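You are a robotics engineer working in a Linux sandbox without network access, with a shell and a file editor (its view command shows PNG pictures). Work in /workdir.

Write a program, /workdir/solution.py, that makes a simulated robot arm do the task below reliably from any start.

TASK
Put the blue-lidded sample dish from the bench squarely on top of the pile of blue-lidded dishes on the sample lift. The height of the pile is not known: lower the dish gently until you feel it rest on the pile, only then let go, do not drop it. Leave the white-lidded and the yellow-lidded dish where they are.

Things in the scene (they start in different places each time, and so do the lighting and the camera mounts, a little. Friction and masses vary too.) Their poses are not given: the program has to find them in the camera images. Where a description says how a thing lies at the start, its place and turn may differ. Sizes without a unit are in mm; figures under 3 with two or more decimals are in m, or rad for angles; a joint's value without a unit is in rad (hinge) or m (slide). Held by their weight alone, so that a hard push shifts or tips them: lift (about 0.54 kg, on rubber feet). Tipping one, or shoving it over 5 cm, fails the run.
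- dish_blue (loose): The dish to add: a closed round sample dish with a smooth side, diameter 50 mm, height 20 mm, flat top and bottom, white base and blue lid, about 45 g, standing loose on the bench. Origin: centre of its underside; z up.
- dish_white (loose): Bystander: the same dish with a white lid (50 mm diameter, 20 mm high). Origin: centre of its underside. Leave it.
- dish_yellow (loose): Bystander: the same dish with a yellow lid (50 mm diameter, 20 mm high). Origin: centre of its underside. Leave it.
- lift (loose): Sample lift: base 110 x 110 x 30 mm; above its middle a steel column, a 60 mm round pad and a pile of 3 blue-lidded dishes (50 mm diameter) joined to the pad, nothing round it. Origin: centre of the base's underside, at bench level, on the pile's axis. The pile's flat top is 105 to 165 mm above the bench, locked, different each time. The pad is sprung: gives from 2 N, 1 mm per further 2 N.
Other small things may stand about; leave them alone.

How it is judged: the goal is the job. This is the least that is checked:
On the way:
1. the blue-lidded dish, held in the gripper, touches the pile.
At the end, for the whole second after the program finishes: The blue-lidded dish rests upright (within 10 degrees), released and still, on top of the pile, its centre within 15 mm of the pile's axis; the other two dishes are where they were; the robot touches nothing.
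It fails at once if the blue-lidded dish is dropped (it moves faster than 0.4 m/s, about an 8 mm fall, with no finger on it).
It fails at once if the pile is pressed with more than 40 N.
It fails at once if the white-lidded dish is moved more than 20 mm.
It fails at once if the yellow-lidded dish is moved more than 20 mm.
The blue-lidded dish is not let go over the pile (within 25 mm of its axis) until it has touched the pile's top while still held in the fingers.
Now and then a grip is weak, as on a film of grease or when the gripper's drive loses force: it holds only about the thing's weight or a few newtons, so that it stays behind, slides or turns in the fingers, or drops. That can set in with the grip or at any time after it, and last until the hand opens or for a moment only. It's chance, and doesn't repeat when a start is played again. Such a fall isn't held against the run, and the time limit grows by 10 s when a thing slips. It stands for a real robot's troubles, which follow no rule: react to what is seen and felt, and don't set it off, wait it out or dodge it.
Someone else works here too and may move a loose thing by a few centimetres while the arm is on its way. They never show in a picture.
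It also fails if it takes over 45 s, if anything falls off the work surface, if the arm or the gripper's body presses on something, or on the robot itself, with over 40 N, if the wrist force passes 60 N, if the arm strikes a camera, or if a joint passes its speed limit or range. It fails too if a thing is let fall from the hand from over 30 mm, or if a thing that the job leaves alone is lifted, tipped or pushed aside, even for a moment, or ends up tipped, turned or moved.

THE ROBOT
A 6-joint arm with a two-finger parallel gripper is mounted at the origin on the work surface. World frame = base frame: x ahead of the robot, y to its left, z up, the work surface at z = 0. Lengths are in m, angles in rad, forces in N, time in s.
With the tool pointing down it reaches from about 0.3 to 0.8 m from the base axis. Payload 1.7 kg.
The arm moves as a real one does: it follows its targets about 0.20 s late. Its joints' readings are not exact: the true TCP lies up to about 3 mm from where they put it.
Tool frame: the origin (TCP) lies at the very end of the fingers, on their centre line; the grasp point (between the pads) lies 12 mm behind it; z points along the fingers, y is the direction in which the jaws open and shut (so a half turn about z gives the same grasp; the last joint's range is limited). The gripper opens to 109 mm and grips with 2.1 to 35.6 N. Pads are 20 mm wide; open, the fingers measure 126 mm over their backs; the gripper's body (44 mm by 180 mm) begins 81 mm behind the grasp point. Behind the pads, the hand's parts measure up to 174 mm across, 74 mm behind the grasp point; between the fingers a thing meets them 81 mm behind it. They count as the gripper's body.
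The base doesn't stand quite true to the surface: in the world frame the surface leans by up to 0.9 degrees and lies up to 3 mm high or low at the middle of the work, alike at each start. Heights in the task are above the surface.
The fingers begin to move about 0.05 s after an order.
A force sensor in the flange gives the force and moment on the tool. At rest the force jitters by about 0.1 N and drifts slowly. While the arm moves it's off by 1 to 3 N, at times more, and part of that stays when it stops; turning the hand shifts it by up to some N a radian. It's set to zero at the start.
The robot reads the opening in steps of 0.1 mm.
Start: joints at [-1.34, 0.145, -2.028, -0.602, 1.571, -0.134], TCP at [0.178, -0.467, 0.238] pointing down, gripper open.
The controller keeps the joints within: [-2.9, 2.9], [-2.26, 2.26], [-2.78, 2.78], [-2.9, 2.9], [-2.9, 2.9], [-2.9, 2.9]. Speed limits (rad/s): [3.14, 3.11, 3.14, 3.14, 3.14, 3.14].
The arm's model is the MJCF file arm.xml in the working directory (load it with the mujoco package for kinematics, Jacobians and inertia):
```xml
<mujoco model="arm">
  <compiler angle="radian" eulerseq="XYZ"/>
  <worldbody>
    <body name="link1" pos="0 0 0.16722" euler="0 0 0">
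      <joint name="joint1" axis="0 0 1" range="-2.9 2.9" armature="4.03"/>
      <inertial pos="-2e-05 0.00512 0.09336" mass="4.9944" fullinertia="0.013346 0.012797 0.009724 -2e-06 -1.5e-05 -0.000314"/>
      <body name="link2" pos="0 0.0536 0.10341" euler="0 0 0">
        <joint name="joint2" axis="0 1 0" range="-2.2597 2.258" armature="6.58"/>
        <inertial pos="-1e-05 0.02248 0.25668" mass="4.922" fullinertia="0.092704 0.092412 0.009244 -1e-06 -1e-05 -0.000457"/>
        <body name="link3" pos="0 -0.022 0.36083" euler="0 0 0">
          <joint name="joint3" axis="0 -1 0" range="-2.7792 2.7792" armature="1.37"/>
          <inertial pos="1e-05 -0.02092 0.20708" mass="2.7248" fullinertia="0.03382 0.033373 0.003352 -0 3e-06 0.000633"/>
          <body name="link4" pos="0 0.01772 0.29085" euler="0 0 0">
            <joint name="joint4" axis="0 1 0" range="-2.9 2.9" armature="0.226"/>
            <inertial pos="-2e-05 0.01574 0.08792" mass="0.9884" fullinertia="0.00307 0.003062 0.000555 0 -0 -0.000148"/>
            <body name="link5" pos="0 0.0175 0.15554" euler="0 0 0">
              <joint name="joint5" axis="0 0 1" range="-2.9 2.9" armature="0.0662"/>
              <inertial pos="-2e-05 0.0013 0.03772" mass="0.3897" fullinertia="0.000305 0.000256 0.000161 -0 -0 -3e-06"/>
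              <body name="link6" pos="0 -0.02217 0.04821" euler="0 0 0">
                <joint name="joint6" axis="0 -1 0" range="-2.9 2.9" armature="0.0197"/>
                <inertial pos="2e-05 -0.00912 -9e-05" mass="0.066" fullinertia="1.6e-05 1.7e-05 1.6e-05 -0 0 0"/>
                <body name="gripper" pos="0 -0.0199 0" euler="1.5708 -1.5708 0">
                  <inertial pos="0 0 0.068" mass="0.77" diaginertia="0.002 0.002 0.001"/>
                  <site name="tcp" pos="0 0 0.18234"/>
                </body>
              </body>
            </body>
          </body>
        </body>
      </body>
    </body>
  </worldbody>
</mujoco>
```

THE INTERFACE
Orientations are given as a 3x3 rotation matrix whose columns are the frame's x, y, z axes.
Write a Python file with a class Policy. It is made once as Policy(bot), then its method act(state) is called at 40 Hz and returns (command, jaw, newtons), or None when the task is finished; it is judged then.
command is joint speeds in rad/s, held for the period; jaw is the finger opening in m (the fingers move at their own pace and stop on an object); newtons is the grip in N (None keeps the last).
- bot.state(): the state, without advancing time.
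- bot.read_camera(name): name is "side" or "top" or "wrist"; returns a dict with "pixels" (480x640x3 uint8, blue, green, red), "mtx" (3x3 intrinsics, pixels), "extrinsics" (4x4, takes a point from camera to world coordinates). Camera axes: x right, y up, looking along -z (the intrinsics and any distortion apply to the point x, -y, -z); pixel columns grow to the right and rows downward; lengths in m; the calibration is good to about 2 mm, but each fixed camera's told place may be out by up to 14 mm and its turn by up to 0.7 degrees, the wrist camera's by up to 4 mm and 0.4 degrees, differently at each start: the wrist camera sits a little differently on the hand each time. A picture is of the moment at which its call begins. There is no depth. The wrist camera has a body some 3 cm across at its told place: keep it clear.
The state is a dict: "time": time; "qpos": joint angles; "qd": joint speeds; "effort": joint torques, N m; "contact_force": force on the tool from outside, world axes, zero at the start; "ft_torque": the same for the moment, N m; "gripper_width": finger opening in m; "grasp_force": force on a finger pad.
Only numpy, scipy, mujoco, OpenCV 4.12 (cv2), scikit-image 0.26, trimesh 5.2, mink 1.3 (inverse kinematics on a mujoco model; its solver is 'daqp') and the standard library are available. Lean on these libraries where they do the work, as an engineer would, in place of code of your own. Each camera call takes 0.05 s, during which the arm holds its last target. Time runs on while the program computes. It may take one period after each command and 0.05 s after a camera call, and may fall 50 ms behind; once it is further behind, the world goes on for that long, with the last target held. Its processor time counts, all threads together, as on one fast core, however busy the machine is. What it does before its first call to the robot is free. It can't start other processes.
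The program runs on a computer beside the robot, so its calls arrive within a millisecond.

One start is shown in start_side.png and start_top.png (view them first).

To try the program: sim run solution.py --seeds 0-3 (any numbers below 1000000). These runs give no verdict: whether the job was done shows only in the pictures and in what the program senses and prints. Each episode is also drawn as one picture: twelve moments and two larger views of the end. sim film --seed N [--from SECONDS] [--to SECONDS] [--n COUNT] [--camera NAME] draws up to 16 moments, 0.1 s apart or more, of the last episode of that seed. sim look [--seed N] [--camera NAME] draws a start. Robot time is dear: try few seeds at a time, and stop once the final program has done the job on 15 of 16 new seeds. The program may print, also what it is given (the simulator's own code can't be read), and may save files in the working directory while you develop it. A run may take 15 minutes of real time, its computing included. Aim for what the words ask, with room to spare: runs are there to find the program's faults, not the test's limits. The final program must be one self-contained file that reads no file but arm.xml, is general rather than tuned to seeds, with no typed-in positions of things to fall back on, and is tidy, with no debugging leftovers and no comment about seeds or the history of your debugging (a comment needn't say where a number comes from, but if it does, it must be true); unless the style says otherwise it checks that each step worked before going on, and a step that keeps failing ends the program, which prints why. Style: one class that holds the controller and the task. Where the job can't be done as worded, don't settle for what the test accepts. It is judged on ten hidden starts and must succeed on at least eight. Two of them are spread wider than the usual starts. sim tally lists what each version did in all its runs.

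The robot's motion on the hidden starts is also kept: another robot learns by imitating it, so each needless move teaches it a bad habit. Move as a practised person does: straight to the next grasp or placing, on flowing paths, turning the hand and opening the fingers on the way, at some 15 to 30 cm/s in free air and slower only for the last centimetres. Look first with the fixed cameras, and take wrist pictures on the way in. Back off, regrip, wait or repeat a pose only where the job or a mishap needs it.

View /workdir/start_side.png

View /workdir/start_top.png

```bash
cd /workdir; ls -la; sim --help; sim run --help; sim look --help; sim film --help; nproc
```

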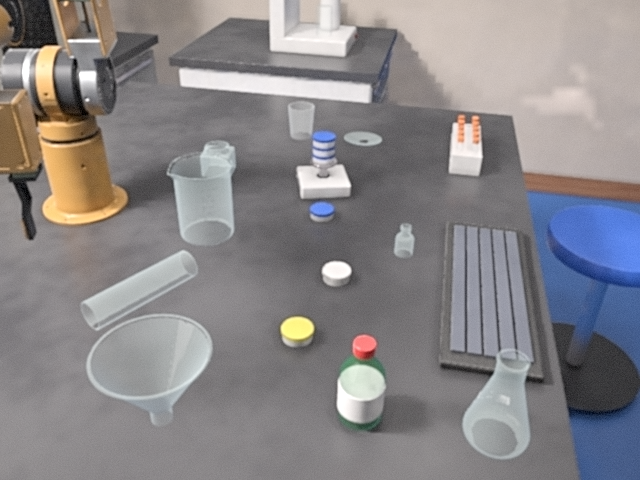

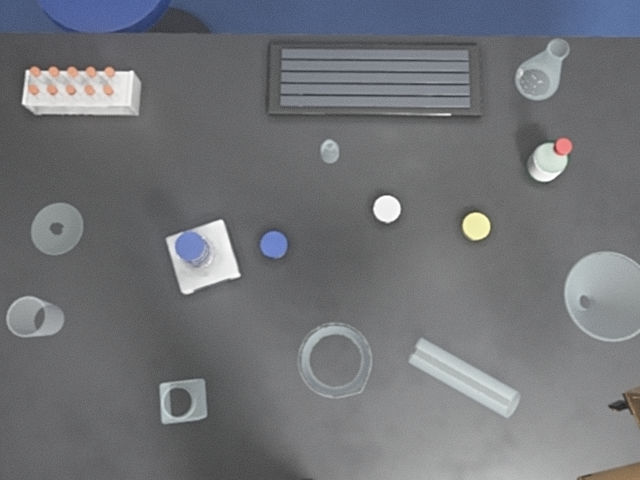

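```text
total 848
drwxr-xr-x  3 agent agent   4096 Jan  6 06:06 .
drwxr-xr-x 23 root  root    4096 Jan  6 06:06 ..
-rw-r--r--  1 agent agent   2083 Jan  1  1970 arm.xml
drwxr-xr-x  2 agent agent   4096 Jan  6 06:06 pics
-rw-r--r--  1 agent agent 432655 Jan  1  1970 start_side.png
-rw-r--r--  1 agent agent 417510 Jan  1  1970 start_top.png
usage: sim [-h] {run,look,film,tally} ...

positional arguments:
  {run,look,film,tally}

options:
  -h, --help            show this help message and exit
usage: sim run [-h] [--seeds SEEDS] [--film] program

positional arguments:
  program

options:
  -h, --help     show this help message and exit
  --seeds SEEDS
  --film
usage: sim look [-h] [--seed SEED] [--camera CAMERA]

options:
  -h, --help       show this help message and exit
  --seed SEED
  --camera CAMERA
usage: sim film [-h] [--seed SEED] [--from START] [--to STOP] [--n N]
                [--camera CAMERA]

options:
  -h, --help       show this help message and exit
  --seed SEED
  --from START
  --to STOP
  --n N
  --camera CAMERA
4
```

```bash
cd /workdir; mkdir -p d; cat > cap.py <<'E'
import numpy as np, cv2, pickle, os, time
class Policy:
    def __init__(s, bot):
        d={c:bot.read_camera(c) for c in ("side","top","wrist")}
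        d['state']=bot.state()
        n=len([f for f in os.listdir('d') if f.startswith('cap')])
        pickle.dump(d,open(f'd/cap{n}.pkl','wb'))
        if n<2:
            np.set_printoptions(precision=4,suppress=True)
            for c in ("side","top","wrist"): print(c,d[c].keys(),d[c]['mtx'],d[c]['extrinsics'],sep='\n')
            print(d['state'])
    def act(s,st): return None
E
time sim run cap.py --seeds 0-11; ls d pics
```

```text
seed 0: ran (1.45 s)
  peaks (forces smoothed over 0.04 s; joint_speed as a share of its limit): {'wrist_N': 0.06, 'joint_speed': 0.0}
seed 1: ran (1.45 s)
  peaks (forces smoothed over 0.04 s; joint_speed as a share of its limit): {'wrist_N': 0.06, 'joint_speed': 0.0}
  printed:
    side
    dict_keys(['pixels', 'mtx', 'extrinsics'])
    [[595.9571   0.     323.9581]
     [  0.     595.9571 231.0012]
     [  0.       0.       1.    ]]
    [[ 0.9795 -0.0849  0.1828  0.7326]
     [ 0.1992  0.5447 -0.8146 -0.9739]
     [-0.0304  0.8343  0.5505  0.662 ]
     [ 0.      0.      0.      1.    ]]
    top
    dict_keys(['pixels', 'mtx', 'extrinsics'])
    [[621.6498   0.     336.2631]
     [  0.     621.6498 235.5197]
     [  0.       0.       1.    ]]
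    [[-0.0384  0.9727 -0.2288  0.246 ]
     [-0.9993 -0.0379  0.0065 -0.0217]
     [-0.0024  0.2289  0.9735  1.1692]
     [ 0.      0.      0.      1.    ]]
    wrist
    dict_keys(['pixels', 'mtx', 'extrinsics'])
    [[394.2654   0.     316.6304]
     [  0.     394.2654 234.6567]
     [  0.       0.       1.    ]]
    [[-0.9347  0.342   0.0968  0.2277]
     [-0.3554 -0.8994 -0.2545 -0.5297]
     [ 0.     -0.2722  0.9622  0.4011]
     [ 0.      0.      0.      1.    ]]
    {'time': 0.15, 'qpos': array([-1.34  ,  0.1456, -2.0291, -0.6019,  1.5708, -0.134 ]), 'qd': array([-0.0008,  0.0016, -0.0007,  0.0008, -0.0006, -0.0013]), 'effort': array([  0.1326, -25.8115,  12.8844,  -3.175 ,   0.0029,  -0.0002]), 'contact_force': array([ 0.0994, -0.0207,  0.0001]), 'ft_torque': array([ 0.0033, -0.001 ,  0.0035]), 'grasp_force': 0.0, 'gripper_width': 0.108747}
seed 2: ran (1.45 s)
  peaks (forces smoothed over 0.04 s; joint_speed as a share of its limit): {'wrist_N': 0.06, 'joint_speed': 0.0}
seed 3: ran (1.45 s)
  peaks (forces smoothed over 0.04 s; joint_speed as a share of its limit): {'wrist_N': 0.06, 'joint_speed': 0.0}
  printed:
    side
    dict_keys(['pixels', 'mtx', 'extrinsics'])
    [[595.9571   0.     323.9581]
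     [  0.     595.9571 231.0012]
     [  0.       0.       1.    ]]
    [[ 0.9764 -0.1227  0.1778  0.7122]
     [ 0.216   0.537  -0.8155 -0.956 ]
     [ 0.0046  0.8346  0.5508  0.6508]
     [ 0.      0.      0.      1.    ]]
    top
    dict_keys(['pixels', 'mtx', 'extrinsics'])
    [[621.6498   0.     336.2631]
     [  0.     621.6498 235.5197]
     [  0.       0.       1.    ]]
    [[ 0.0233  0.9806 -0.1944  0.2766]
     [-0.9997  0.0251  0.0066 -0.0247]
     [ 0.0114  0.1942  0.9809  1.1826]
     [ 0.      0.      0.      1.    ]]
    wrist
    dict_keys(['pixels', 'mtx', 'extrinsics'])
    [[394.2654   0.     316.6304]
     [  0.     394.2654 234.6567]
     [  0.       0.       1.    ]]
    [[-0.9347  0.342   0.0968  0.2278]
     [-0.3554 -0.8994 -0.2545 -0.5297]
     [ 0.     -0.2722  0.9622  0.4011]
     [ 0.      0.      0.      1.    ]]
    {'time': 0.15, 'qpos': array([-1.34  ,  0.1456, -2.0291, -0.6019,  1.5708, -0.134 ]), 'qd': array([-0.0007, -0.0006,  0.0007,  0.0012,  0.0006, -0.0001]), 'effort': array([  0.1376, -25.8044,  12.8781,  -3.1587,   0.0057,   0.006 ]), 'contact_force': array([ 0.0361, -0.0719, -0.1332]), 'ft_torque': array([ 0.001 ,  0.0036, -0.0029]), 'grasp_force': 0.0, 'gripper_width': 0.108747}
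seed 4: ran (1.45 s)
  peaks (forces smoothed over 0.04 s; joint_speed as a share of its limit): {'wrist_N': 0.06, 'joint_speed': 0.0}
seed 5: ran (1.45 s)
  peaks (forces smoothed over 0.04 s; joint_speed as a share of its limit): {'wrist_N': 0.06, 'joint_speed': 0.0}
seed 6: ran (1.45 s)
  peaks (forces smoothed over 0.04 s; joint_speed as a share of its limit): {'wrist_N': 0.06, 'joint_speed': 0.0}
seed 7: ran (1.45 s)
  peaks (forces smoothed over 0.04 s; joint_speed as a share of its limit): {'wrist_N': 0.06, 'joint_speed': 0.0}
seed 8: ran (1.45 s)
  peaks (forces smoothed over 0.04 s; joint_speed as a share of its limit): {'wrist_N': 0.06, 'joint_speed': 0.0}
seed 9: ran (1.45 s)
  peaks (forces smoothed over 0.04 s; joint_speed as a share of its limit): {'wrist_N': 0.06, 'joint_speed': 0.0}
seed 10: ran (1.45 s)
  peaks (forces smoothed over 0.04 s; joint_speed as a share of its limit): {'wrist_N': 0.06, 'joint_speed': 0.0}
seed 11: ran (1.45 s)
  peaks (forces smoothed over 0.04 s; joint_speed as a share of its limit): {'wrist_N': 0.06, 'joint_speed': 0.0}
12 run
d:
cap0.pkl
cap1.pkl
cap10.pkl
cap11.pkl
cap2.pkl
cap3.pkl
cap4.pkl
cap5.pkl
cap6.pkl
cap7.pkl
cap8.pkl
cap9.pkl

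pics:

real	0m40.809s
user	0m0.065s
sys	0m0.012s
```

```bash
cd /workdir; cat > mont.py <<'E'
import pickle,numpy as np,cv2
D=[pickle.load(open(f'd/cap{i}.pkl','rb')) for i in range(12)]
for c in ('side','top'):
    im=np.vstack([np.hstack([D[r*3+k][c]['pixels'] for k in range(3)]) for r in range(4)])
    cv2.imwrite(f'pics/m_{c}.png',im)
cv2.imwrite('pics/w.png',np.hstack([D[i]['wrist']['pixels'] for i in range(2)]))
E
python mont.py; sim tally
```

View /workdir/pics/m_side.png

View /workdir/pics/m_top.png

View /workdir/pics/w.png

```text
version 1, cap.py: 12 runs, on seeds 0-11; peak wrist force 0 N, highest fall 0 mm, largest shift of a thing to be left alone 0 mm
The program as it stands hasn't run.
```

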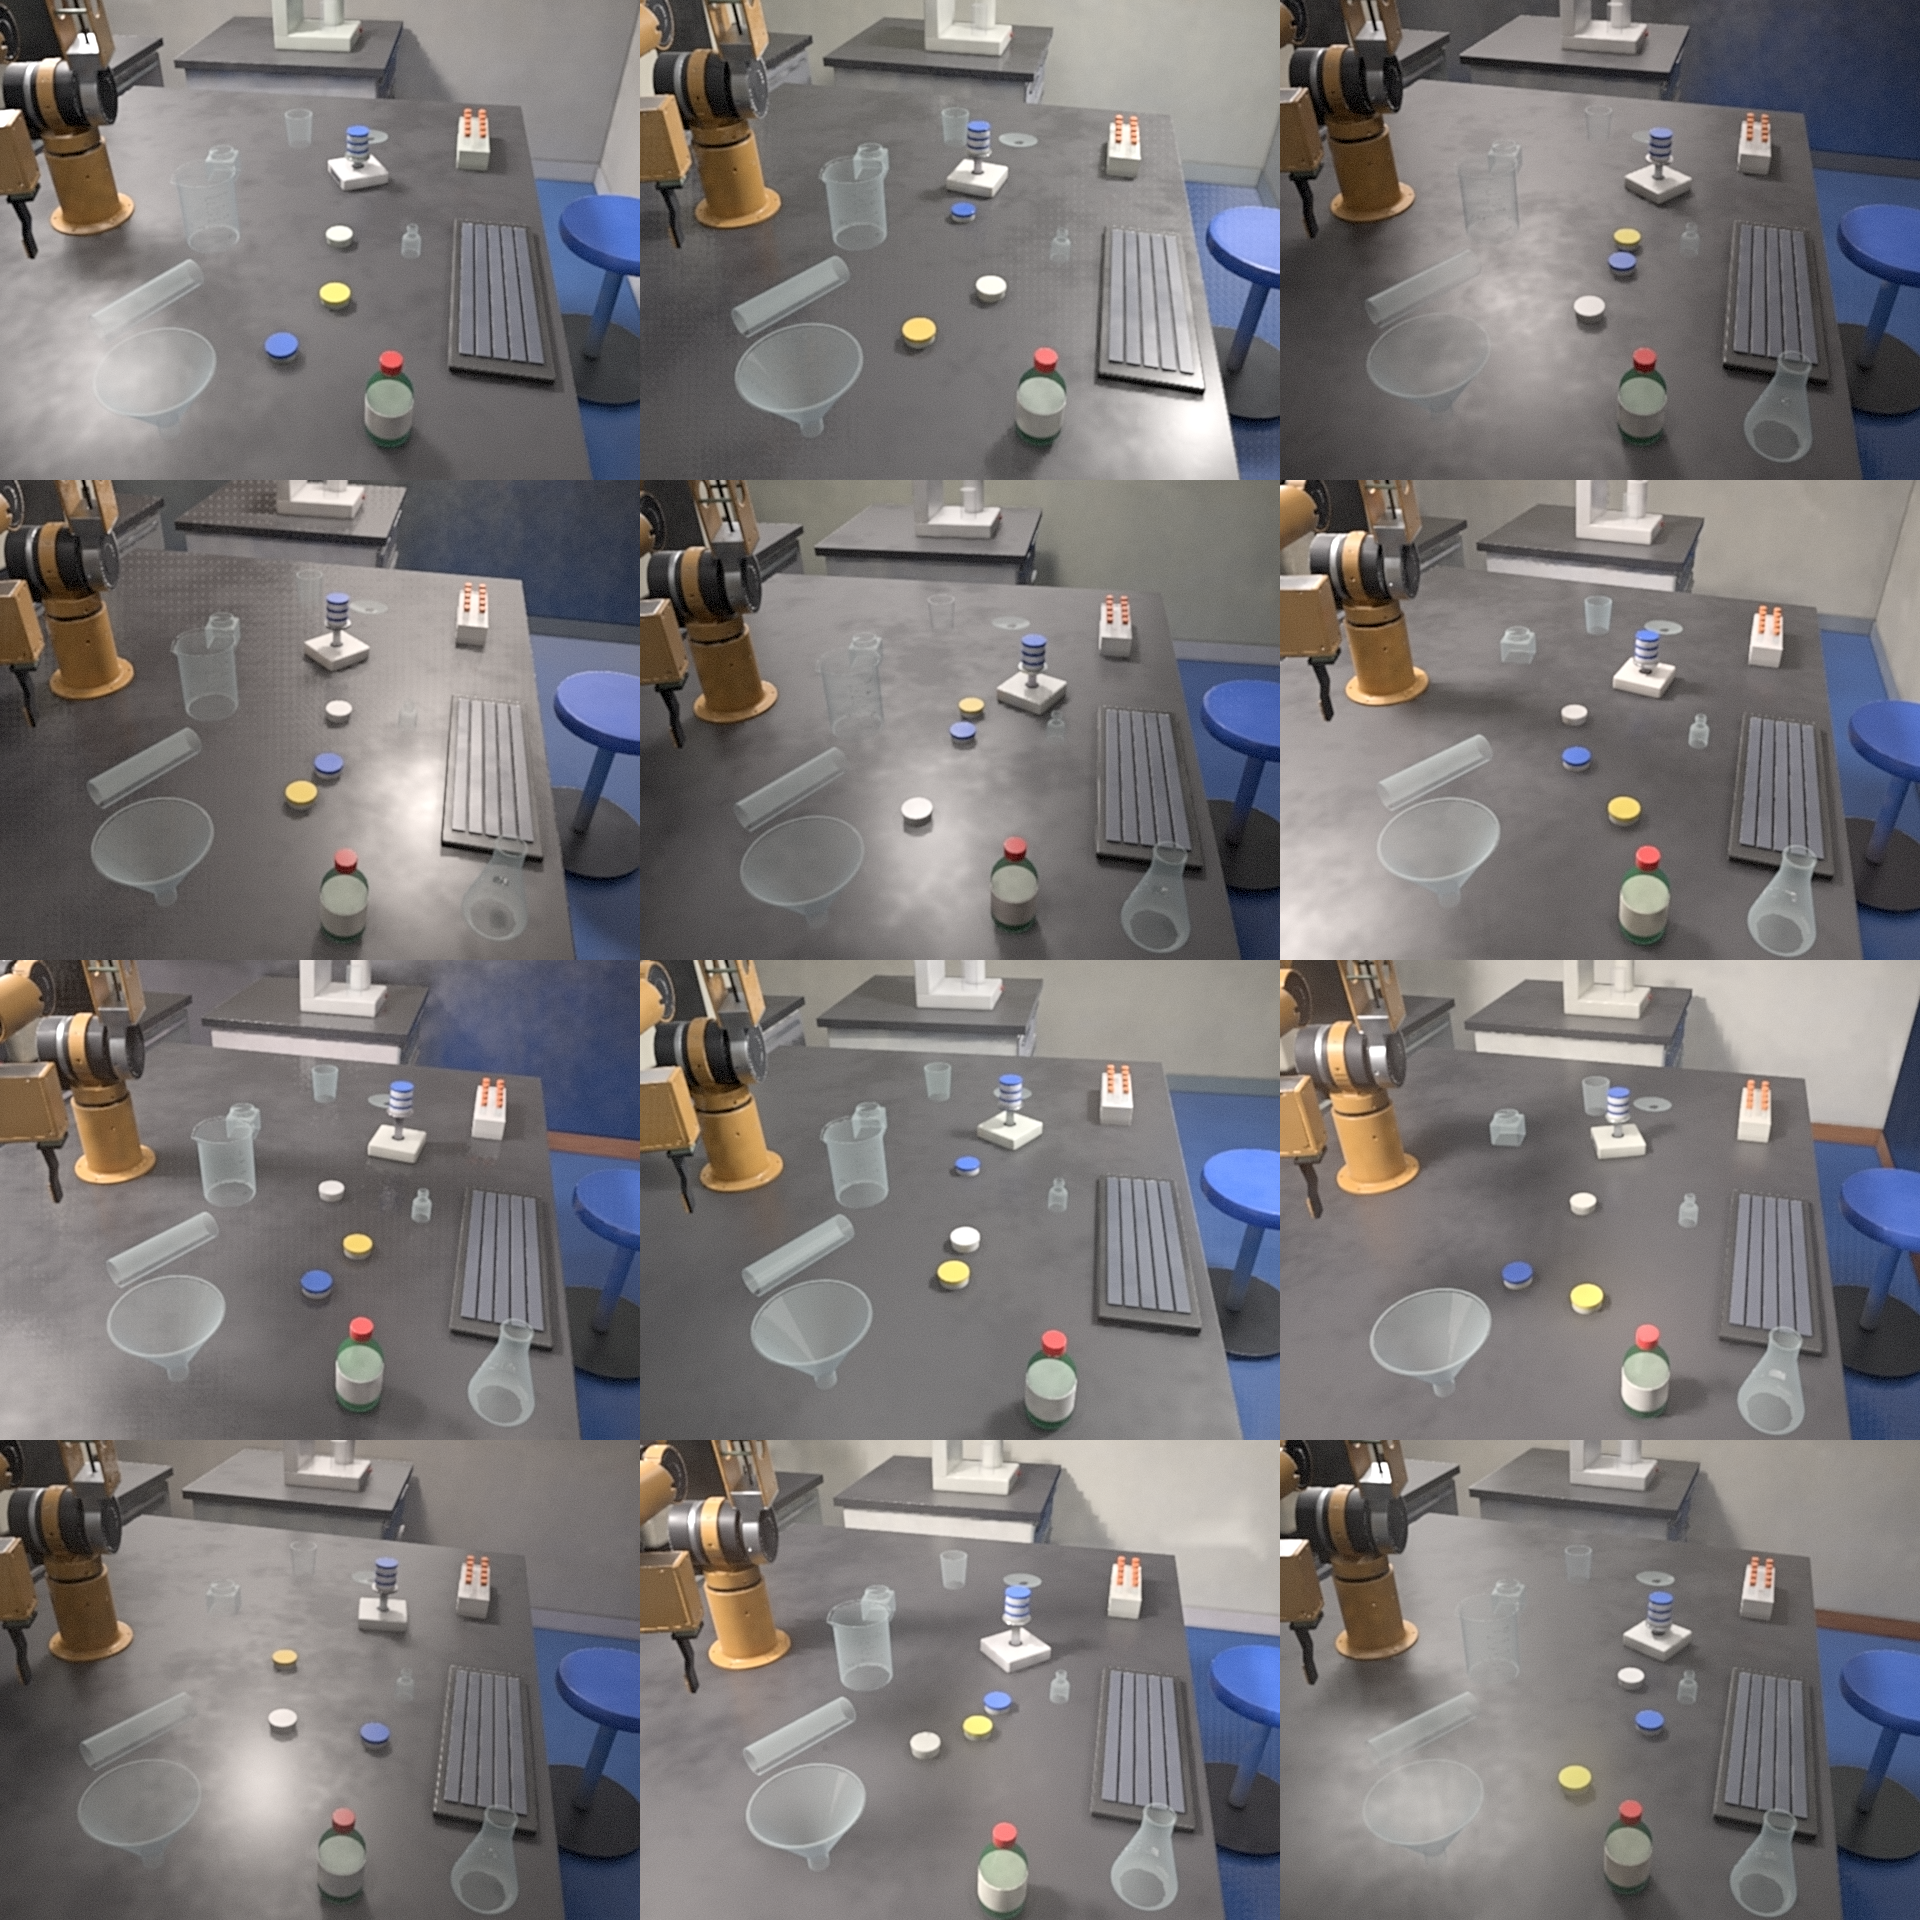

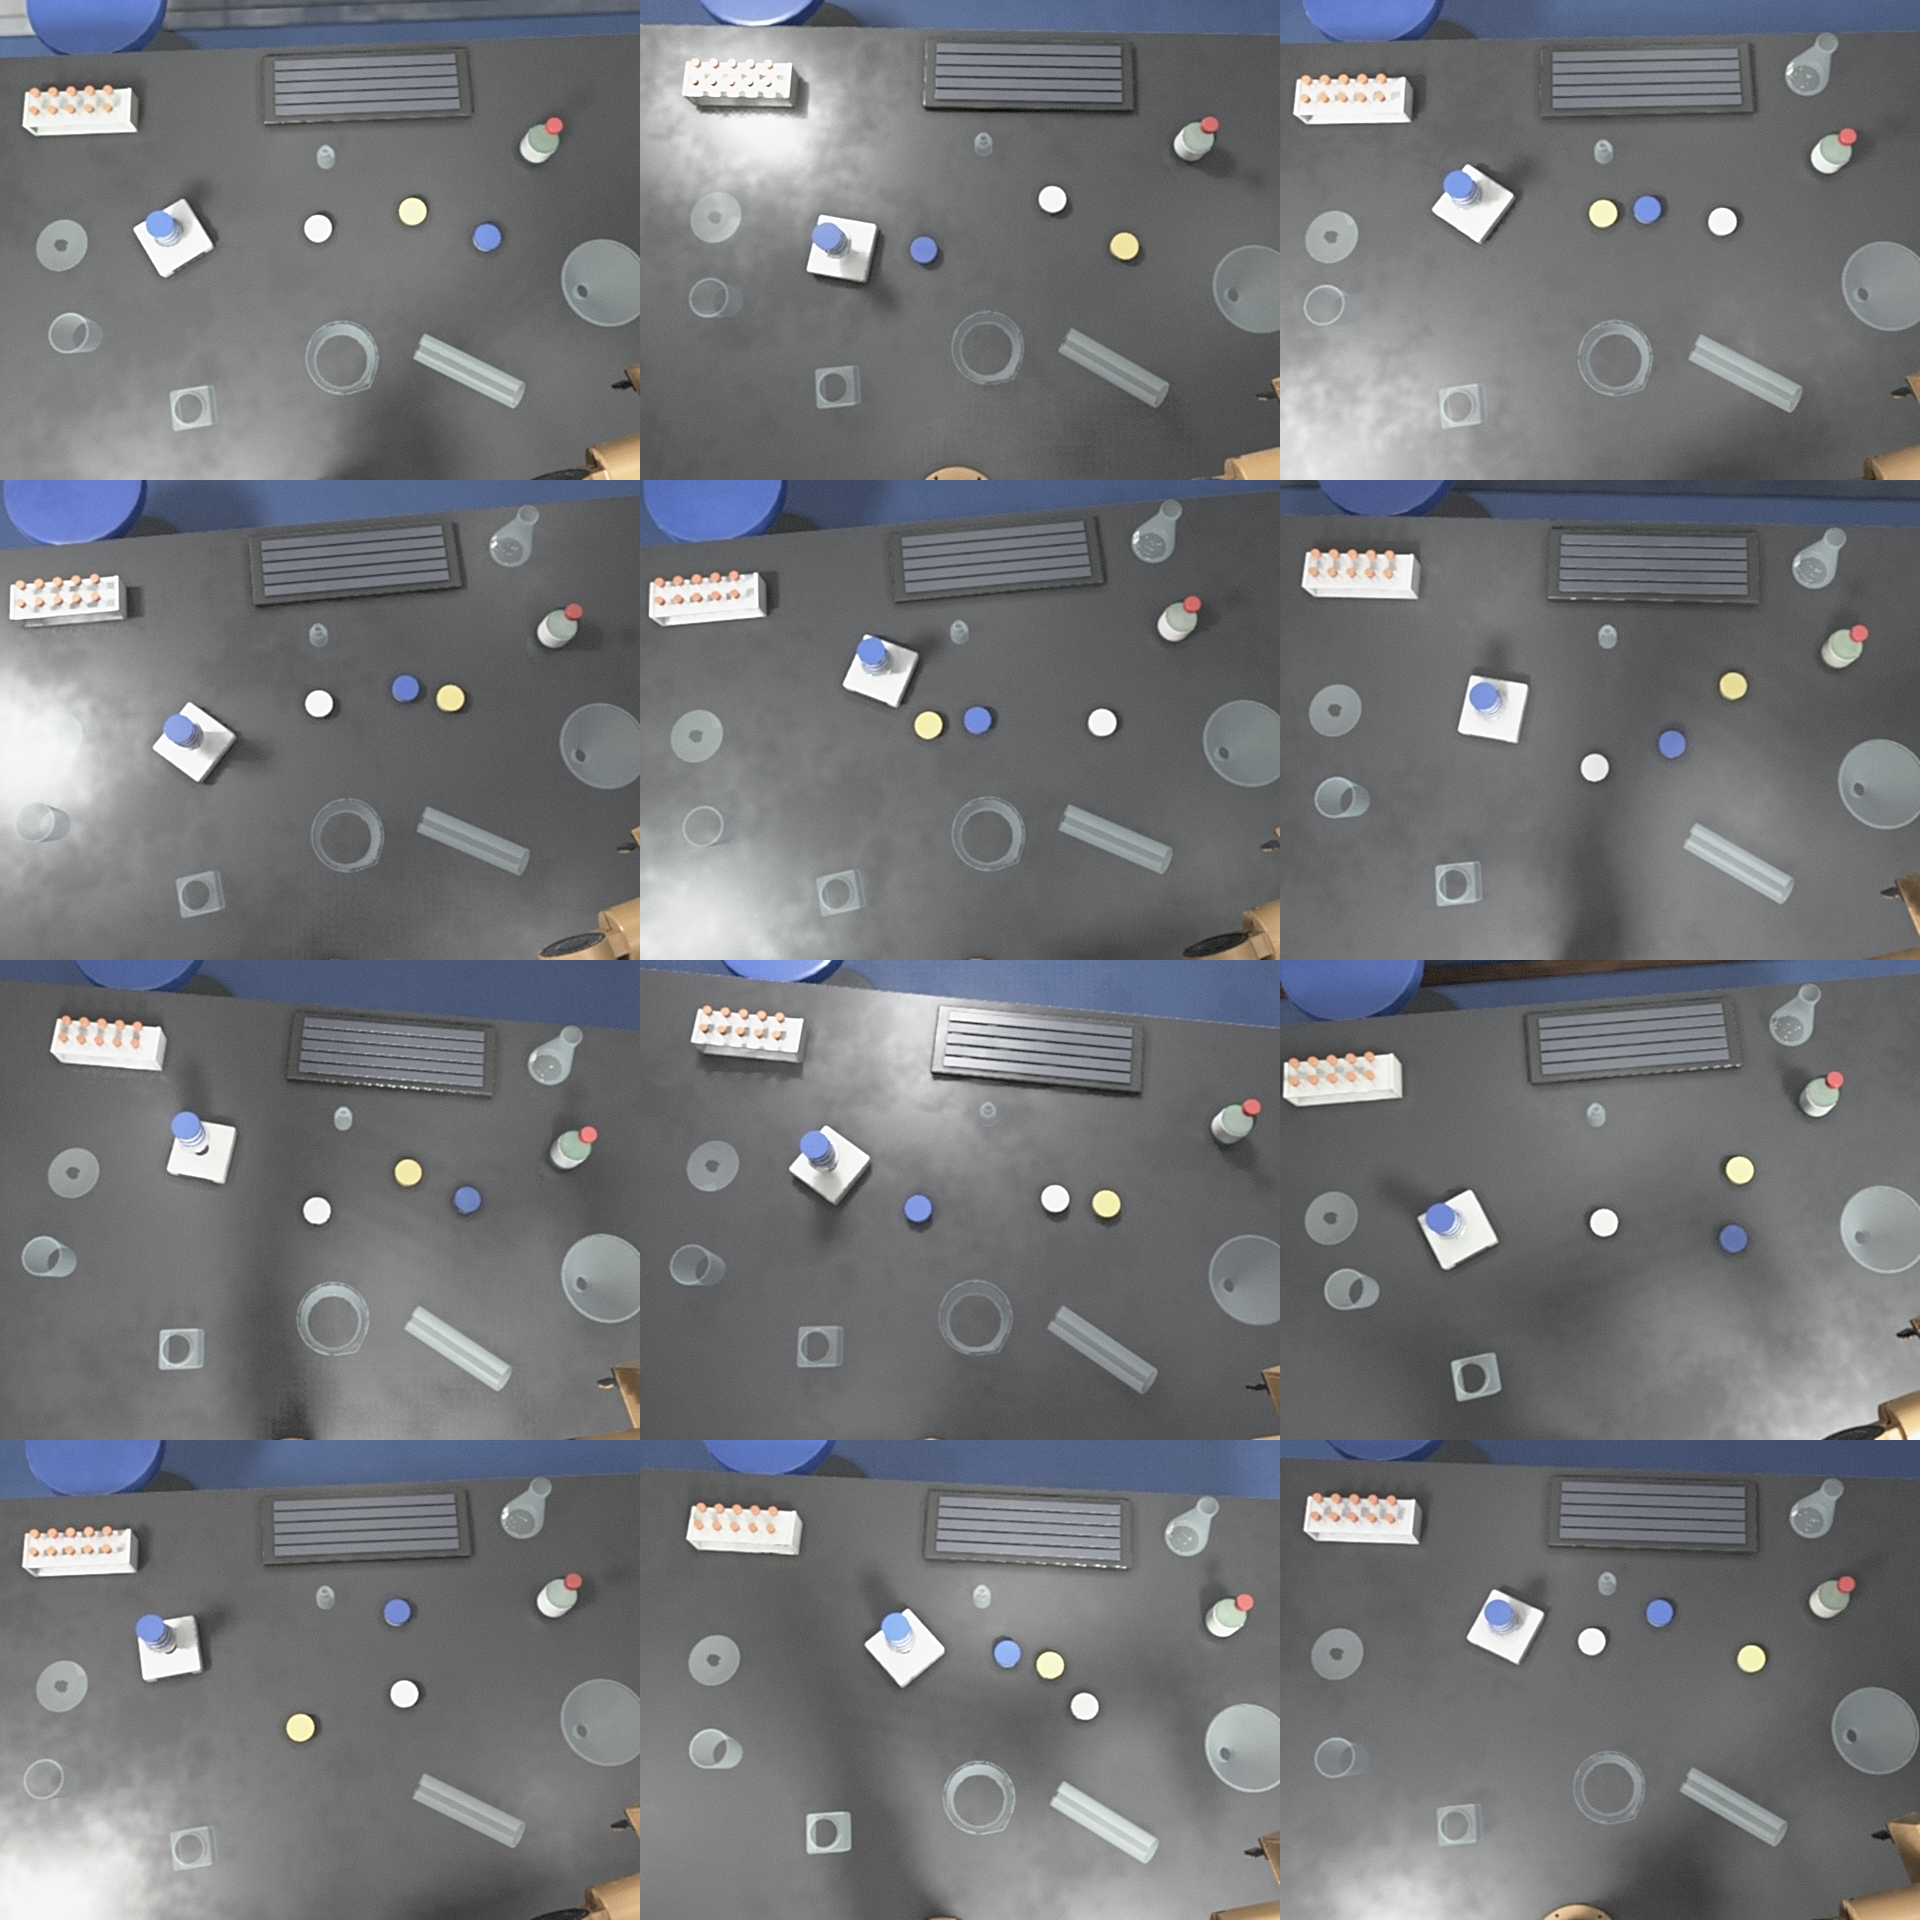

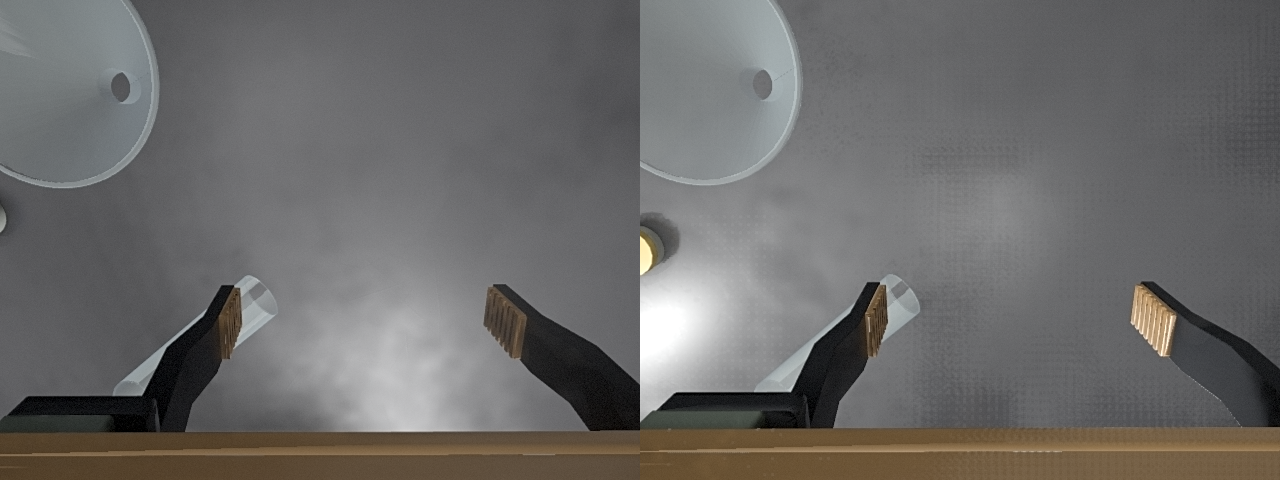

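```bash
cd /workdir; cat > a1.py <<'E'
import pickle,numpy as np,cv2,mujoco
np.set_printoptions(precision=4,suppress=True)
D=[pickle.load(open(f'd/cap{i}.pkl','rb')) for i in range(12)]
m=mujoco.MjModel.from_xml_path('arm.xml');d=mujoco.MjData(m)
for c in D[:3]:
    d.qpos[:]=c['state']['qpos'];mujoco.mj_kinematics(m,d)
    T=np.eye(4);T[:3,:3]=d.site_xmat[0].reshape(3,3);T[:3,3]=d.site_xpos[0]
    print(T);print(np.linalg.inv(T)@c['wrist']['extrinsics'])
def ray(c,uv):
    v=np.linalg.solve(c['mtx'],[*uv,1])*[1,-1,-1];return c['extrinsics'][:3,3],c['extrinsics'][:3,:3]@v
tiles=[]
for c in D:
    row=[]
    for cam in('top','side'):
        im=c[cam]['pixels'].astype(float);b=(im[...,0]-im[...,2])/(im.sum(2)/3+10)
        n,l,s,ce=cv2.connectedComponentsWithStats((b>0.35).astype(np.uint8))
        for i in range(1,n):
            o,v=ray(c[cam],ce[i]);p=o+v*(0.02-o[2])/v[2]
            if 60<s[i,4]<1500 and p[0]<.8:
                u,w=ce[i].astype(int)
                if cam=='top':print(cam,p,s[i,4],np.median(im[l==i],0))
                if w>30 and u>30 and w<450 and u<610: row.append(cv2.resize(c[cam]['pixels'][w-30:w+30,u-30:u+30],None,fx=5,fy=5,interpolation=cv2.INTER_NEAREST))
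    tiles.append(np.hstack((row+[np.zeros((300,300,3),np.uint8)]*5)[:5]))
cv2.imwrite('pics/z.png',np.vstack(tiles[:4]))
E
python a1.py
cat > probe.py <<'E'
import numpy as np, cv2, pickle, mujoco
from scipy.spatial.transform import Rotation as Ro
class Policy:
    def __init__(s, bot):
        s.bot=bot;s.m=mujoco.MjModel.from_xml_path('arm.xml');s.d=mujoco.MjData(s.m)
        s.log=[];s.pics=[];s.g=s.run();s.q=bot.state()['qpos'].copy();s.jaw=.109
    def fk(s,q):
        s.d.qpos[:]=q;mujoco.mj_kinematics(s.m,s.d);mujoco.mj_comPos(s.m,s.d)
        return s.d.site_xpos[0].copy(),s.d.site_xmat[0].reshape(3,3).copy()
    def ik(s,p,yaw):
        R=Ro.from_euler('z',yaw).as_matrix()@np.diag([1,-1,-1.]);q=s.q.copy()
        for _ in range(3):
            a,B=s.fk(q);J=np.zeros((6,6));mujoco.mj_jacSite(s.m,s.d,J[:3],J[3:],0)
            q+=np.linalg.solve(J,np.r_[p-a,Ro.from_matrix(R@B.T).as_rotvec()])
        return q
    def pic(s,c='wrist'):
        st=s.bot.state();x=s.bot.read_camera(c);x['st']=st;x['name']=c;s.pics.append(x);return x
    def move(s,p,yaw,T,every=0):
        a,B=s.fk(s.q);y0=np.arctan2(B[1,0],B[0,0]);dy=(yaw-y0+np.pi)%(2*np.pi)-np.pi;n=int(T*40)
        for i in range(1,n+1):
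            u=i/n;u=u**3*(10-15*u+6*u*u)
            if every and i%every==0:s.pic()
            yield (s.ik(a+u*(p-a),y0+u*dy)-s.q)*40
    def wait(s,T):
        for _ in range(int(T*40)):yield np.zeros(6)
    def run(s):
        c=s.pic('top');s.pic('side')
        im=c['pixels'].astype(float);b=(im[...,0]-im[...,2])/(im.sum(2)/3+10)
        n,l,st,ce=cv2.connectedComponentsWithStats((b>0.35).astype(np.uint8));P=[]
        for i in range(1,n):
            if 300<st[i,4]<1500 and ce[i][1]>100:
                v=c['extrinsics'][:3,:3]@(np.linalg.solve(c['mtx'],[*ce[i],1])*[1,-1,-1]);P.append((c['extrinsics'][:3,3],v,ce[i][0]))
        P.sort(key=lambda x:-x[2]);f=lambda r,z:r[0]+r[1]*(z-r[0][2])/r[1][2]
        dish=f(P[0],.02);pile=f(P[1],.13);print(dish,pile)
        a,B=s.fk(s.q);y=np.arctan2(B[1,0],B[0,0])
        yield from s.move(np.r_[dish[:2],.22],y,1.8);yield from s.wait(.8);s.pic()
        yield from s.move(np.r_[dish[:2],.05],y,1.2,8);yield from s.wait(.8);s.pic()
        s.jaw=.05
        yield from s.move(np.r_[dish[:2],.24],y,1.2);s.pic()
        yield from s.move(np.r_[pile[:2],.24],y,2,8);yield from s.wait(.8);s.pic()
        yield from s.move(np.r_[pile[:2],.19],y,.6);yield from s.wait(.5);s.pic()
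        for i in range(20): yield (s.ik(np.r_[pile[:2],.19+.0005*(i+1)],y)-s.q)*40
        yield from s.wait(.8)
        pickle.dump((s.log,s.pics),open('d/probe.pkl','wb'))
    def act(s,st):
        v=next(s.g,None)
        if v is None:return None
        s.log.append((st,s.bot.state()['time'],s.q.copy(),v));s.q=s.q+v/40
        return v,s.jaw,20
E
sim run probe.py --seeds 0
```

View /workdir/pics/z.png

```text
[[ 0.3568 -0.9342 -0.0005  0.1783]
 [-0.9342 -0.3568  0.0019 -0.4666]
 [-0.002  -0.0003 -1.      0.2377]
 [ 0.      0.      0.      1.    ]]
[[-0.0014  0.9628  0.2703  0.0762]
 [ 1.      0.0014  0.0001 -0.0237]
 [-0.0003  0.2703 -0.9628 -0.1636]
 [ 0.      0.      0.      1.    ]]
[[ 0.3568 -0.9342 -0.0004  0.1783]
 [-0.9342 -0.3568  0.0019 -0.4666]
 [-0.002  -0.0003 -1.      0.2377]
 [ 0.      0.      0.      1.    ]]
[[-0.0014  0.9628  0.2703  0.0762]
 [ 1.      0.0014  0.0001 -0.0238]
 [-0.0003  0.2703 -0.9628 -0.1636]
 [ 0.      0.      0.      1.    ]]
[[ 0.3568 -0.9342 -0.0005  0.1783]
 [-0.9342 -0.3568  0.0019 -0.4666]
 [-0.002  -0.0003 -1.      0.2377]
 [ 0.      0.      0.      1.    ]]
[[-0.0014  0.9628  0.2703  0.0762]
 [ 1.      0.0014  0.0001 -0.0238]
 [-0.0003  0.2703 -0.9628 -0.1636]
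 [ 0.      0.      0.      1.    ]]
top [0.5531 0.3075 0.02  ] 575 [239. 171. 135.]
top [ 0.5042 -0.3164  0.02  ] 595 [221. 151. 124.]
top [0.4982 0.2518 0.02  ] 512 [225. 165. 144.]
top [0.4764 0.0661 0.02  ] 571 [208. 143. 122.]
top [0.6389 0.2439 0.02  ] 635 [232. 157. 128.]
top [ 0.5815 -0.1152  0.02  ] 614 [222. 149. 124.]
top [ 0.5796 -0.191   0.02  ] 587 [201. 128. 107.]
top [0.5397 0.2508 0.02  ] 564 [227. 163. 144.]
top [0.6635 0.1366 0.02  ] 608 [225. 149. 121.]
top [ 0.5083 -0.053   0.02  ] 636 [217. 142. 116.]
top [0.5581 0.1967 0.02  ] 544 [220. 150. 127.]
top [ 0.479  -0.1616  0.02  ] 570 [194. 132. 113.]
top [0.6366 0.2697 0.02  ] 620 [230. 166. 139.]
top [ 0.5319 -0.2809  0.02  ] 513 [189. 133. 115.]
top [0.586  0.2892 0.02  ] 630 [228. 156. 133.]
top [0.484  0.0765 0.02  ] 625 [226. 155. 131.]
top [0.5164 0.2677 0.02  ] 664 [211. 138. 115.]
top [ 0.4249 -0.2753  0.02  ] 529 [170. 117. 101.]
top [ 0.667 -0.17   0.02 ] 525 [209. 140. 118.]
top [0.6537 0.3141 0.02  ] 608 [224. 154. 130.]
top [0.6011 0.1342 0.02  ] 605 [244. 184. 148.]
top [ 0.5617 -0.086   0.02  ] 539 [242. 182. 151.]
top [ 0.6316 -0.1369  0.02  ] 590 [213.  139.5 113. ]
top [0.6211 0.176  0.02  ] 524 [219. 149. 124.]
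seed 0: ran (13.45 s)
  peaks (forces smoothed over 0.04 s; joint_speed as a share of its limit): {'wrist_N': 0.76, 'joint_speed': 0.36}
  printed:
    [ 0.5814053  -0.11517453  0.02      ] [0.60353383 0.2167017  0.13      ]
seed 0 drawn, picture: /workdir/pics/film_13_0.png
1 run
```

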